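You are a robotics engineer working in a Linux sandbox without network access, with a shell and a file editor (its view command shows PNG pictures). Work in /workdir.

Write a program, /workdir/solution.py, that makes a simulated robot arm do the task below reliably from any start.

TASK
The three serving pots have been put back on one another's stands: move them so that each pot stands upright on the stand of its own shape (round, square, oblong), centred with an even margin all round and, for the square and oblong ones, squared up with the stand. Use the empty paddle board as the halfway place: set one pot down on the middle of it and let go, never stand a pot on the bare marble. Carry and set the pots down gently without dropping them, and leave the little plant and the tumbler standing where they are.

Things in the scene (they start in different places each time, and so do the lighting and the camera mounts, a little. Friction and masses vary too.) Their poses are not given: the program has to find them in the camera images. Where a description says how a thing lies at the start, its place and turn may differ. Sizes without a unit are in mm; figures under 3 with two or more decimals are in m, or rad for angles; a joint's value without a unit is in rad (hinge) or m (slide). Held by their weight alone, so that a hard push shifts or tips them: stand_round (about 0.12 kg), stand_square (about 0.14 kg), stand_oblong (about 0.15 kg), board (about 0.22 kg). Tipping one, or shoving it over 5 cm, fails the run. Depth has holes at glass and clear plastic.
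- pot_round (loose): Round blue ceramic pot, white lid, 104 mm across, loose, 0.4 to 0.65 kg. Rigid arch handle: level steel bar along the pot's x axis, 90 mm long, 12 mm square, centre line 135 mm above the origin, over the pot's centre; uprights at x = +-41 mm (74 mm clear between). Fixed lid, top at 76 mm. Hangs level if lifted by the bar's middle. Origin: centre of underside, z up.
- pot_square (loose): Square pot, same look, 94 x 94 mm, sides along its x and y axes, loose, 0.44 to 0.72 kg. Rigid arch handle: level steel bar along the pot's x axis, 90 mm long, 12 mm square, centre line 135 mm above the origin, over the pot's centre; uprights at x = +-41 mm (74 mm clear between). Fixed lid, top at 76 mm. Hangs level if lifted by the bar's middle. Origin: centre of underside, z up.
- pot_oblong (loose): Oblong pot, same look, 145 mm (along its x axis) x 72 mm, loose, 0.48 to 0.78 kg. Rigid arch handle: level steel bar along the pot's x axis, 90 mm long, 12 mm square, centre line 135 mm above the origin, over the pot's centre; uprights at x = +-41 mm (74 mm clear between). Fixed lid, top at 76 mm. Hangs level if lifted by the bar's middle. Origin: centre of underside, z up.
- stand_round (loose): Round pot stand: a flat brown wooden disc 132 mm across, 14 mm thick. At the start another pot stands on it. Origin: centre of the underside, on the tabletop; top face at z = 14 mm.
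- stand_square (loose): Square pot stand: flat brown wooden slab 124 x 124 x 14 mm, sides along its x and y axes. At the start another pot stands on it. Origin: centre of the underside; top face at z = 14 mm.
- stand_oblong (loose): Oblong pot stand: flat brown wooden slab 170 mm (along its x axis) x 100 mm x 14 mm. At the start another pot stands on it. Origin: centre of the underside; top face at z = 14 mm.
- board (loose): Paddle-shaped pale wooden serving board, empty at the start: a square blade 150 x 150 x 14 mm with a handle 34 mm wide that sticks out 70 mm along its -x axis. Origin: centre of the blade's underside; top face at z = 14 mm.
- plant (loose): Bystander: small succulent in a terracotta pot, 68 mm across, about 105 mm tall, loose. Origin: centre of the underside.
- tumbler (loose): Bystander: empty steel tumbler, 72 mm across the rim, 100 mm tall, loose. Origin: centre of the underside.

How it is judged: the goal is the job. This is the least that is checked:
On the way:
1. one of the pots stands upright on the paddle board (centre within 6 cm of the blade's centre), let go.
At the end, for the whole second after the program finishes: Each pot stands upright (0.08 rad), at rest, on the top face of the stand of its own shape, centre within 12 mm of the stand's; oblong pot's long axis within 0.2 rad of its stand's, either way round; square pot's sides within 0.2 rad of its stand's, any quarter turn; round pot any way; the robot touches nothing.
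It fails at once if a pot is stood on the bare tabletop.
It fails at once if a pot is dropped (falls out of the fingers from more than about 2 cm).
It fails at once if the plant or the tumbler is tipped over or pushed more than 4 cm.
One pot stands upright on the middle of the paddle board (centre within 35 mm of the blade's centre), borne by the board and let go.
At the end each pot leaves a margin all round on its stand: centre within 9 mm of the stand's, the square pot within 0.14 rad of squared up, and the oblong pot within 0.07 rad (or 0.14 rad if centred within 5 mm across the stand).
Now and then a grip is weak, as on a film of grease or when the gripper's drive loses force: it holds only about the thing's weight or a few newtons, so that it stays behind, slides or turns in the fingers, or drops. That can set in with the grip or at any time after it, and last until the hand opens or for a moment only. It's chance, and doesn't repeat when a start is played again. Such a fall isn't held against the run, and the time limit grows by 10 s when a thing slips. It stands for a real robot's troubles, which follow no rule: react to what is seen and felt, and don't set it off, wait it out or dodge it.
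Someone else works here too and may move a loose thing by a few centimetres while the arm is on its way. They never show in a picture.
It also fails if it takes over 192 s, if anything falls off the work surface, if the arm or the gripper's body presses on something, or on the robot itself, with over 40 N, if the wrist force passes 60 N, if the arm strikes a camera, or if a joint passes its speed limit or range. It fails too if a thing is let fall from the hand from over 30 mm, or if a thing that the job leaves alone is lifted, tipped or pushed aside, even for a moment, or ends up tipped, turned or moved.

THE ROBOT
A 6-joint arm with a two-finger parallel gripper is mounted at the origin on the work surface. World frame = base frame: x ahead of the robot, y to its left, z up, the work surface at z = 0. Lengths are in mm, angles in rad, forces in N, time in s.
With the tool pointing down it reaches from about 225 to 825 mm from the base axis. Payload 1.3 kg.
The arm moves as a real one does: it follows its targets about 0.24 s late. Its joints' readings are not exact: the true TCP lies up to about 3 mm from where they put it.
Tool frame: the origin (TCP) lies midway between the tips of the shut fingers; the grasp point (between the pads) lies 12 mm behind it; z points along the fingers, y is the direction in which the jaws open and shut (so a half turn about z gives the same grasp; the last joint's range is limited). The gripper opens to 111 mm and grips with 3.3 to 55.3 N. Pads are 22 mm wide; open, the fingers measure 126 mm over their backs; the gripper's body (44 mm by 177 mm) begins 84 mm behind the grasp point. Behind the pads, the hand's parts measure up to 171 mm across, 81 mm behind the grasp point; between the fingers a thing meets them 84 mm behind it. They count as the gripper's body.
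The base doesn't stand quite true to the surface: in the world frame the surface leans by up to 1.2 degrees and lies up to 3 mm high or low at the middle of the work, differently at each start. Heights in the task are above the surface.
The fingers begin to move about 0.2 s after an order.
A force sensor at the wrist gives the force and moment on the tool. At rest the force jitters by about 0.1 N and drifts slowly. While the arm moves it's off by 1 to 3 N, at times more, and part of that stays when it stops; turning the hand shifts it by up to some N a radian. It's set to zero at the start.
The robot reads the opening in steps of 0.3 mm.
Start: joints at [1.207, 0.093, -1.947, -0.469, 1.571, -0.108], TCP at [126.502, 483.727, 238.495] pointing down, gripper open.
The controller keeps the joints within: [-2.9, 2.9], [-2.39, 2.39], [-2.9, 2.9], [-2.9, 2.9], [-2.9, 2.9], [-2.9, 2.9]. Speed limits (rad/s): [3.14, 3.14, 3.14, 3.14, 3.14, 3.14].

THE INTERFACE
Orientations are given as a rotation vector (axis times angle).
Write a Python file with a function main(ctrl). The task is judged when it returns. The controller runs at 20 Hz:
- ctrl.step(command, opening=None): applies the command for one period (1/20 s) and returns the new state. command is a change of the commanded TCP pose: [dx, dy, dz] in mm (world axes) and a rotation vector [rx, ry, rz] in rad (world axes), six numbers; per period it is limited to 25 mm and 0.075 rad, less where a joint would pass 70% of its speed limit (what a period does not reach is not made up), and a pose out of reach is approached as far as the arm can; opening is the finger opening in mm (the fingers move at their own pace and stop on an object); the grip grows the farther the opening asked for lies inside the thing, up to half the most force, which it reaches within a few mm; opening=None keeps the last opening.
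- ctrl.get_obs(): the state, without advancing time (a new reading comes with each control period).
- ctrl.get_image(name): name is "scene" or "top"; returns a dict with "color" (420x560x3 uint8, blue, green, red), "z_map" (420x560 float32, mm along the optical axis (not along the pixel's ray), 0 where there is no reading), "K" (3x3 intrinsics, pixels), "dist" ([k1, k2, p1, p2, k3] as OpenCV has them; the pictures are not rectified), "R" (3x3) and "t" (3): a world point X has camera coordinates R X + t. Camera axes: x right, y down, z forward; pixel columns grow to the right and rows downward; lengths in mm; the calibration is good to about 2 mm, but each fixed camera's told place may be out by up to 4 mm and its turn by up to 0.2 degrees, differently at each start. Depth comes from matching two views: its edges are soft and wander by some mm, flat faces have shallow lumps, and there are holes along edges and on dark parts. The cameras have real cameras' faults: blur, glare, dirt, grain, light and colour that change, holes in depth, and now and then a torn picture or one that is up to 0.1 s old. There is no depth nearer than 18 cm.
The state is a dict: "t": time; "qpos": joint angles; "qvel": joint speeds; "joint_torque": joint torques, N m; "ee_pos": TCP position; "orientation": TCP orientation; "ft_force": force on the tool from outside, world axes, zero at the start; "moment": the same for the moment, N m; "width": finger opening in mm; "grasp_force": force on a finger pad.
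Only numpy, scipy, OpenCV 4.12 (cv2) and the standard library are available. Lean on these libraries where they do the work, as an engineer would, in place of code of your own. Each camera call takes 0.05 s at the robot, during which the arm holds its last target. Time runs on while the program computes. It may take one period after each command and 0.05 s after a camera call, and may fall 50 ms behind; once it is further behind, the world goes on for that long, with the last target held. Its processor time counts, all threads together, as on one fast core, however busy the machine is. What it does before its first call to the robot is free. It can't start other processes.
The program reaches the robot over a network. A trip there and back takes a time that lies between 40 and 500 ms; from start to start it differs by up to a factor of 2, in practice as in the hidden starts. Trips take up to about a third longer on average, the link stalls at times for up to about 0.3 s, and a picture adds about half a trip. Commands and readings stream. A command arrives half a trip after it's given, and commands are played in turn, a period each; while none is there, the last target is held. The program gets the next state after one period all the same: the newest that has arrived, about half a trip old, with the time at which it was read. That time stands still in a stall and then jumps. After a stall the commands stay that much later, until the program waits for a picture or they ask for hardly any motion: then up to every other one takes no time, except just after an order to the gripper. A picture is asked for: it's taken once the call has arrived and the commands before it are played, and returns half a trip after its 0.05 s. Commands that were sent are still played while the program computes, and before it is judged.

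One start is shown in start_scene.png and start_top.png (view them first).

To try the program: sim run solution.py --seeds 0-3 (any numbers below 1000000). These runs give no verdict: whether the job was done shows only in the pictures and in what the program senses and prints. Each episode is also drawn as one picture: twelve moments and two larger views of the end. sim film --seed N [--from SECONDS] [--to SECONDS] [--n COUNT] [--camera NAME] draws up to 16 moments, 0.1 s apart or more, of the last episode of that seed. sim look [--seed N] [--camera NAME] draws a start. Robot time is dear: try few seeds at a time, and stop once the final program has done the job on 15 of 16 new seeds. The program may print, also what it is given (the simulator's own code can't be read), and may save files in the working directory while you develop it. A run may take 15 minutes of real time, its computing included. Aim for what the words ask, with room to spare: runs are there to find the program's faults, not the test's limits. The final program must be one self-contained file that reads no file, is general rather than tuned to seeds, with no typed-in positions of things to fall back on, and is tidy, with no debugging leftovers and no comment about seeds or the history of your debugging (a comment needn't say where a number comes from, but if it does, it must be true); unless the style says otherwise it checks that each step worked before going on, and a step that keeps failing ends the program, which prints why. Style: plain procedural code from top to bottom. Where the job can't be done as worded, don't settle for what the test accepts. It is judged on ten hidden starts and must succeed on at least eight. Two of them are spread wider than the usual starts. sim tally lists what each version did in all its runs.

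View /workdir/start_scene.png

View /workdir/start_top.png

```bash
cd /workdir; ls -la; sim --help; sim run --help; sim look --help; sim film --help; nproc; python3 -c "import sys,numpy,scipy,cv2;print(sys.version,numpy.__version__,scipy.__version__,cv2.__version__)"
```

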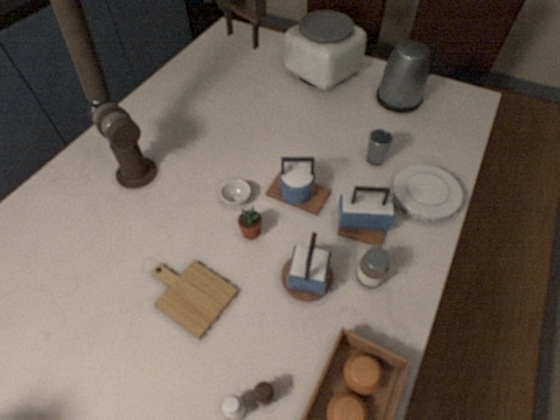

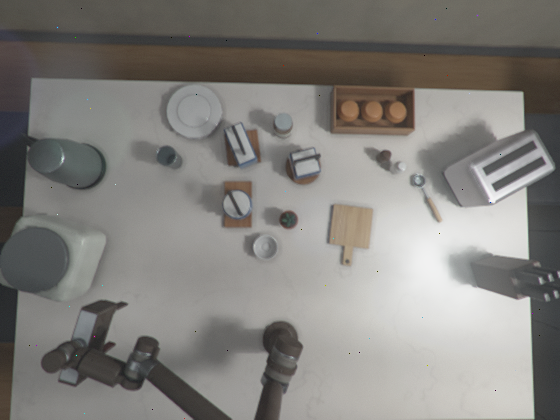

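```text
total 596
drwxr-xr-x  3 agent agent   4096 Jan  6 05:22 .
drwxr-xr-x 23 root  root    4096 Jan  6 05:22 ..
drwxr-xr-x  2 agent agent   4096 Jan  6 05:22 pics
-rw-r--r--  1 agent agent 294559 Jan  1  1970 start_scene.png
-rw-r--r--  1 agent agent 300599 Jan  1  1970 start_top.png
usage: sim [-h] {run,look,film,tally} ...

positional arguments:
  {run,look,film,tally}

options:
  -h, --help            show this help message and exit
usage: sim run [-h] [--seeds SEEDS] [--film] program

positional arguments:
  program

options:
  -h, --help     show this help message and exit
  --seeds SEEDS
  --film
usage: sim look [-h] [--seed SEED] [--camera CAMERA]

options:
  -h, --help       show this help message and exit
  --seed SEED
  --camera CAMERA
usage: sim film [-h] [--seed SEED] [--from START] [--to STOP] [--n N]
                [--camera CAMERA]

options:
  -h, --help       show this help message and exit
  --seed SEED
  --from START
  --to STOP
  --n N
  --camera CAMERA
4
3.13.15 (main, Aug  5 2026, 12:25:43) [GCC 15.3.0] 2.3.5 1.16.1 4.12.0
```

```bash
cd /workdir; mkdir -p data; cat > probe.py <<'E'
import numpy as np, pickle, time, os
def main(ctrl):
    o=ctrl.get_obs(); print(o)
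    ims={'top':[], 'scene':[]}
    for i in range(8):
        for n in ims:
            ims[n].append(ctrl.get_image(n))
        print(ctrl.get_obs()['t'])
    for n in ims:
        print({k:v for k,v in ims[n][0].items() if k not in('color','z_map')})
    k=len([f for f in os.listdir('data') if f.startswith('p')])
    pickle.dump((o,ims),open('data/p%d_%d.pkl'%(k,int(abs(ims['top'][0]['t'][0])*1000)),'wb'))
E
time sim run probe.py --seeds 0; ls data pics; sim tally
```

```text
seed 0: ran (9.18 s)
  peaks (forces smoothed over 0.04 s; joint_speed as a share of its limit): {'wrist_N': 0.57, 'joint_speed': 0.01}
  printed:
    {'t': 0.0, 'qpos': array([ 1.20825835,  0.1043917 , -1.94823143, -0.45896126,  1.57186418,
           -0.10767625]), 'qvel': array([ 0.00326577, -0.01435361,  0.02362651, -0.03566752,  0.00186778,
           -0.00080118]), 'joint_torque': array([-2.39651583e-02, -1.07801340e+01,  1.14592287e+01, -1.85321786e+00,
           -7.61402076e-04,  1.77312658e-03]), 'ee_pos': array([125.022594  , 481.70284486, 230.68298782]), 'orientation': array([ 2.47689053,  1.91424805, -0.03138093]), 'ft_force': array([0., 0., 0.]), 'moment': array([-2.88909522e-05, -4.06504928e-04,  2.45899059e-04]), 'grasp_force': 0.0, 'width': 111.072}
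    0.8417
    1.775
    2.8167
    3.8083
    4.7667
    5.775
    6.7917
    7.6917
    {'K': array([[320.55625,   0.     , 281.67   ],
           [  0.     , 320.6525 , 203.83875],
           [  0.     ,   0.     ,   1.     ]]), 'dist': array([-0.0326 ,  0.03686, -0.00016, -0.00024, -0.01284]), 'R': array([[-0.00593046, -0.99994337, -0.00883629],
           [-0.9963855 ,  0.0066577 , -0.0846854 ],
           [ 0.08473943,  0.00830212, -0.99636856]]), 't': array([  13.64561263,  505.31574913, 1142.43746646])}
    {'K': array([[383.55333333,   0.        , 279.5       ],
           [  0.        , 383.55333333, 209.5       ],
           [  0.        ,   0.        ,   1.        ]]), 'dist': array([-0.05,  0.06,  0.  ,  0.  ,  0.  ]), 'R': array([[ 0.88211985,  0.47100302,  0.00455317],
           [ 0.39382665, -0.73220813, -0.5556724 ],
           [-0.25838951,  0.49196281, -0.83138887]]), 't': array([-445.3409636 , -154.78556679, 1192.03019552])}
1 run
data:
p0_13645.pkl

pics:
version 1, probe.py: 1 runs, on seeds 0; peak wrist force 1 N, highest fall 0 mm, largest shift of a thing to be left alone 0 mm
The program as it stands hasn't run.

real	0m15.345s
user	0m0.024s
sys	0m0.004s
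```

```bash
cd /workdir; cat > v.py <<'E'
import pickle,sys,numpy as np,cv2
o,ims=pickle.load(open(sys.argv[1],'rb'))
out=[]
for n in ims:
    c=np.median([i['color'] for i in ims[n]],0).astype(np.uint8)
    z=np.array([i['z_map'] for i in ims[n]]); z[z==0]=np.nan
    print(n,np.nanmedian(np.nanstd(z,0)))
    im=ims[n][0]
    u,v=np.meshgrid(np.arange(560),np.arange(420))
    r=cv2.undistortPoints(np.stack([u,v],-1).reshape(-1,1,2).astype(float),im['K'],im['dist']).reshape(420,560,2)
    r=np.dstack([r,np.ones((420,560))])
    row=[]
    for zz in (z[0],np.nanmedian(z,0)):
        P=(r*zz[...,None]-im['t'])@im['R']
        h=cv2.applyColorMap(np.clip((np.nan_to_num(P[...,2])+20)*255/180,0,255).astype(np.uint8),cv2.COLORMAP_TURBO);h[np.isnan(zz)]=0
        row.append(h)
    s=(slice(90,290),slice(140,400)) if n=='top' else (slice(130,350),slice(140,426))
    out.append(np.vstack([np.hstack([cv2.resize(a[s],(780,600),interpolation=cv2.INTER_CUBIC) for a in p]) for p in([im['color'],c],row)]))
    cv2.imwrite('v_%s.png'%n,out[-1])
E
python3 v.py data/p0*.pkl 2>/dev/null
```

View /workdir/v_top.png

View /workdir/v_scene.png

```text
top 2.944068
scene 2.607878
```

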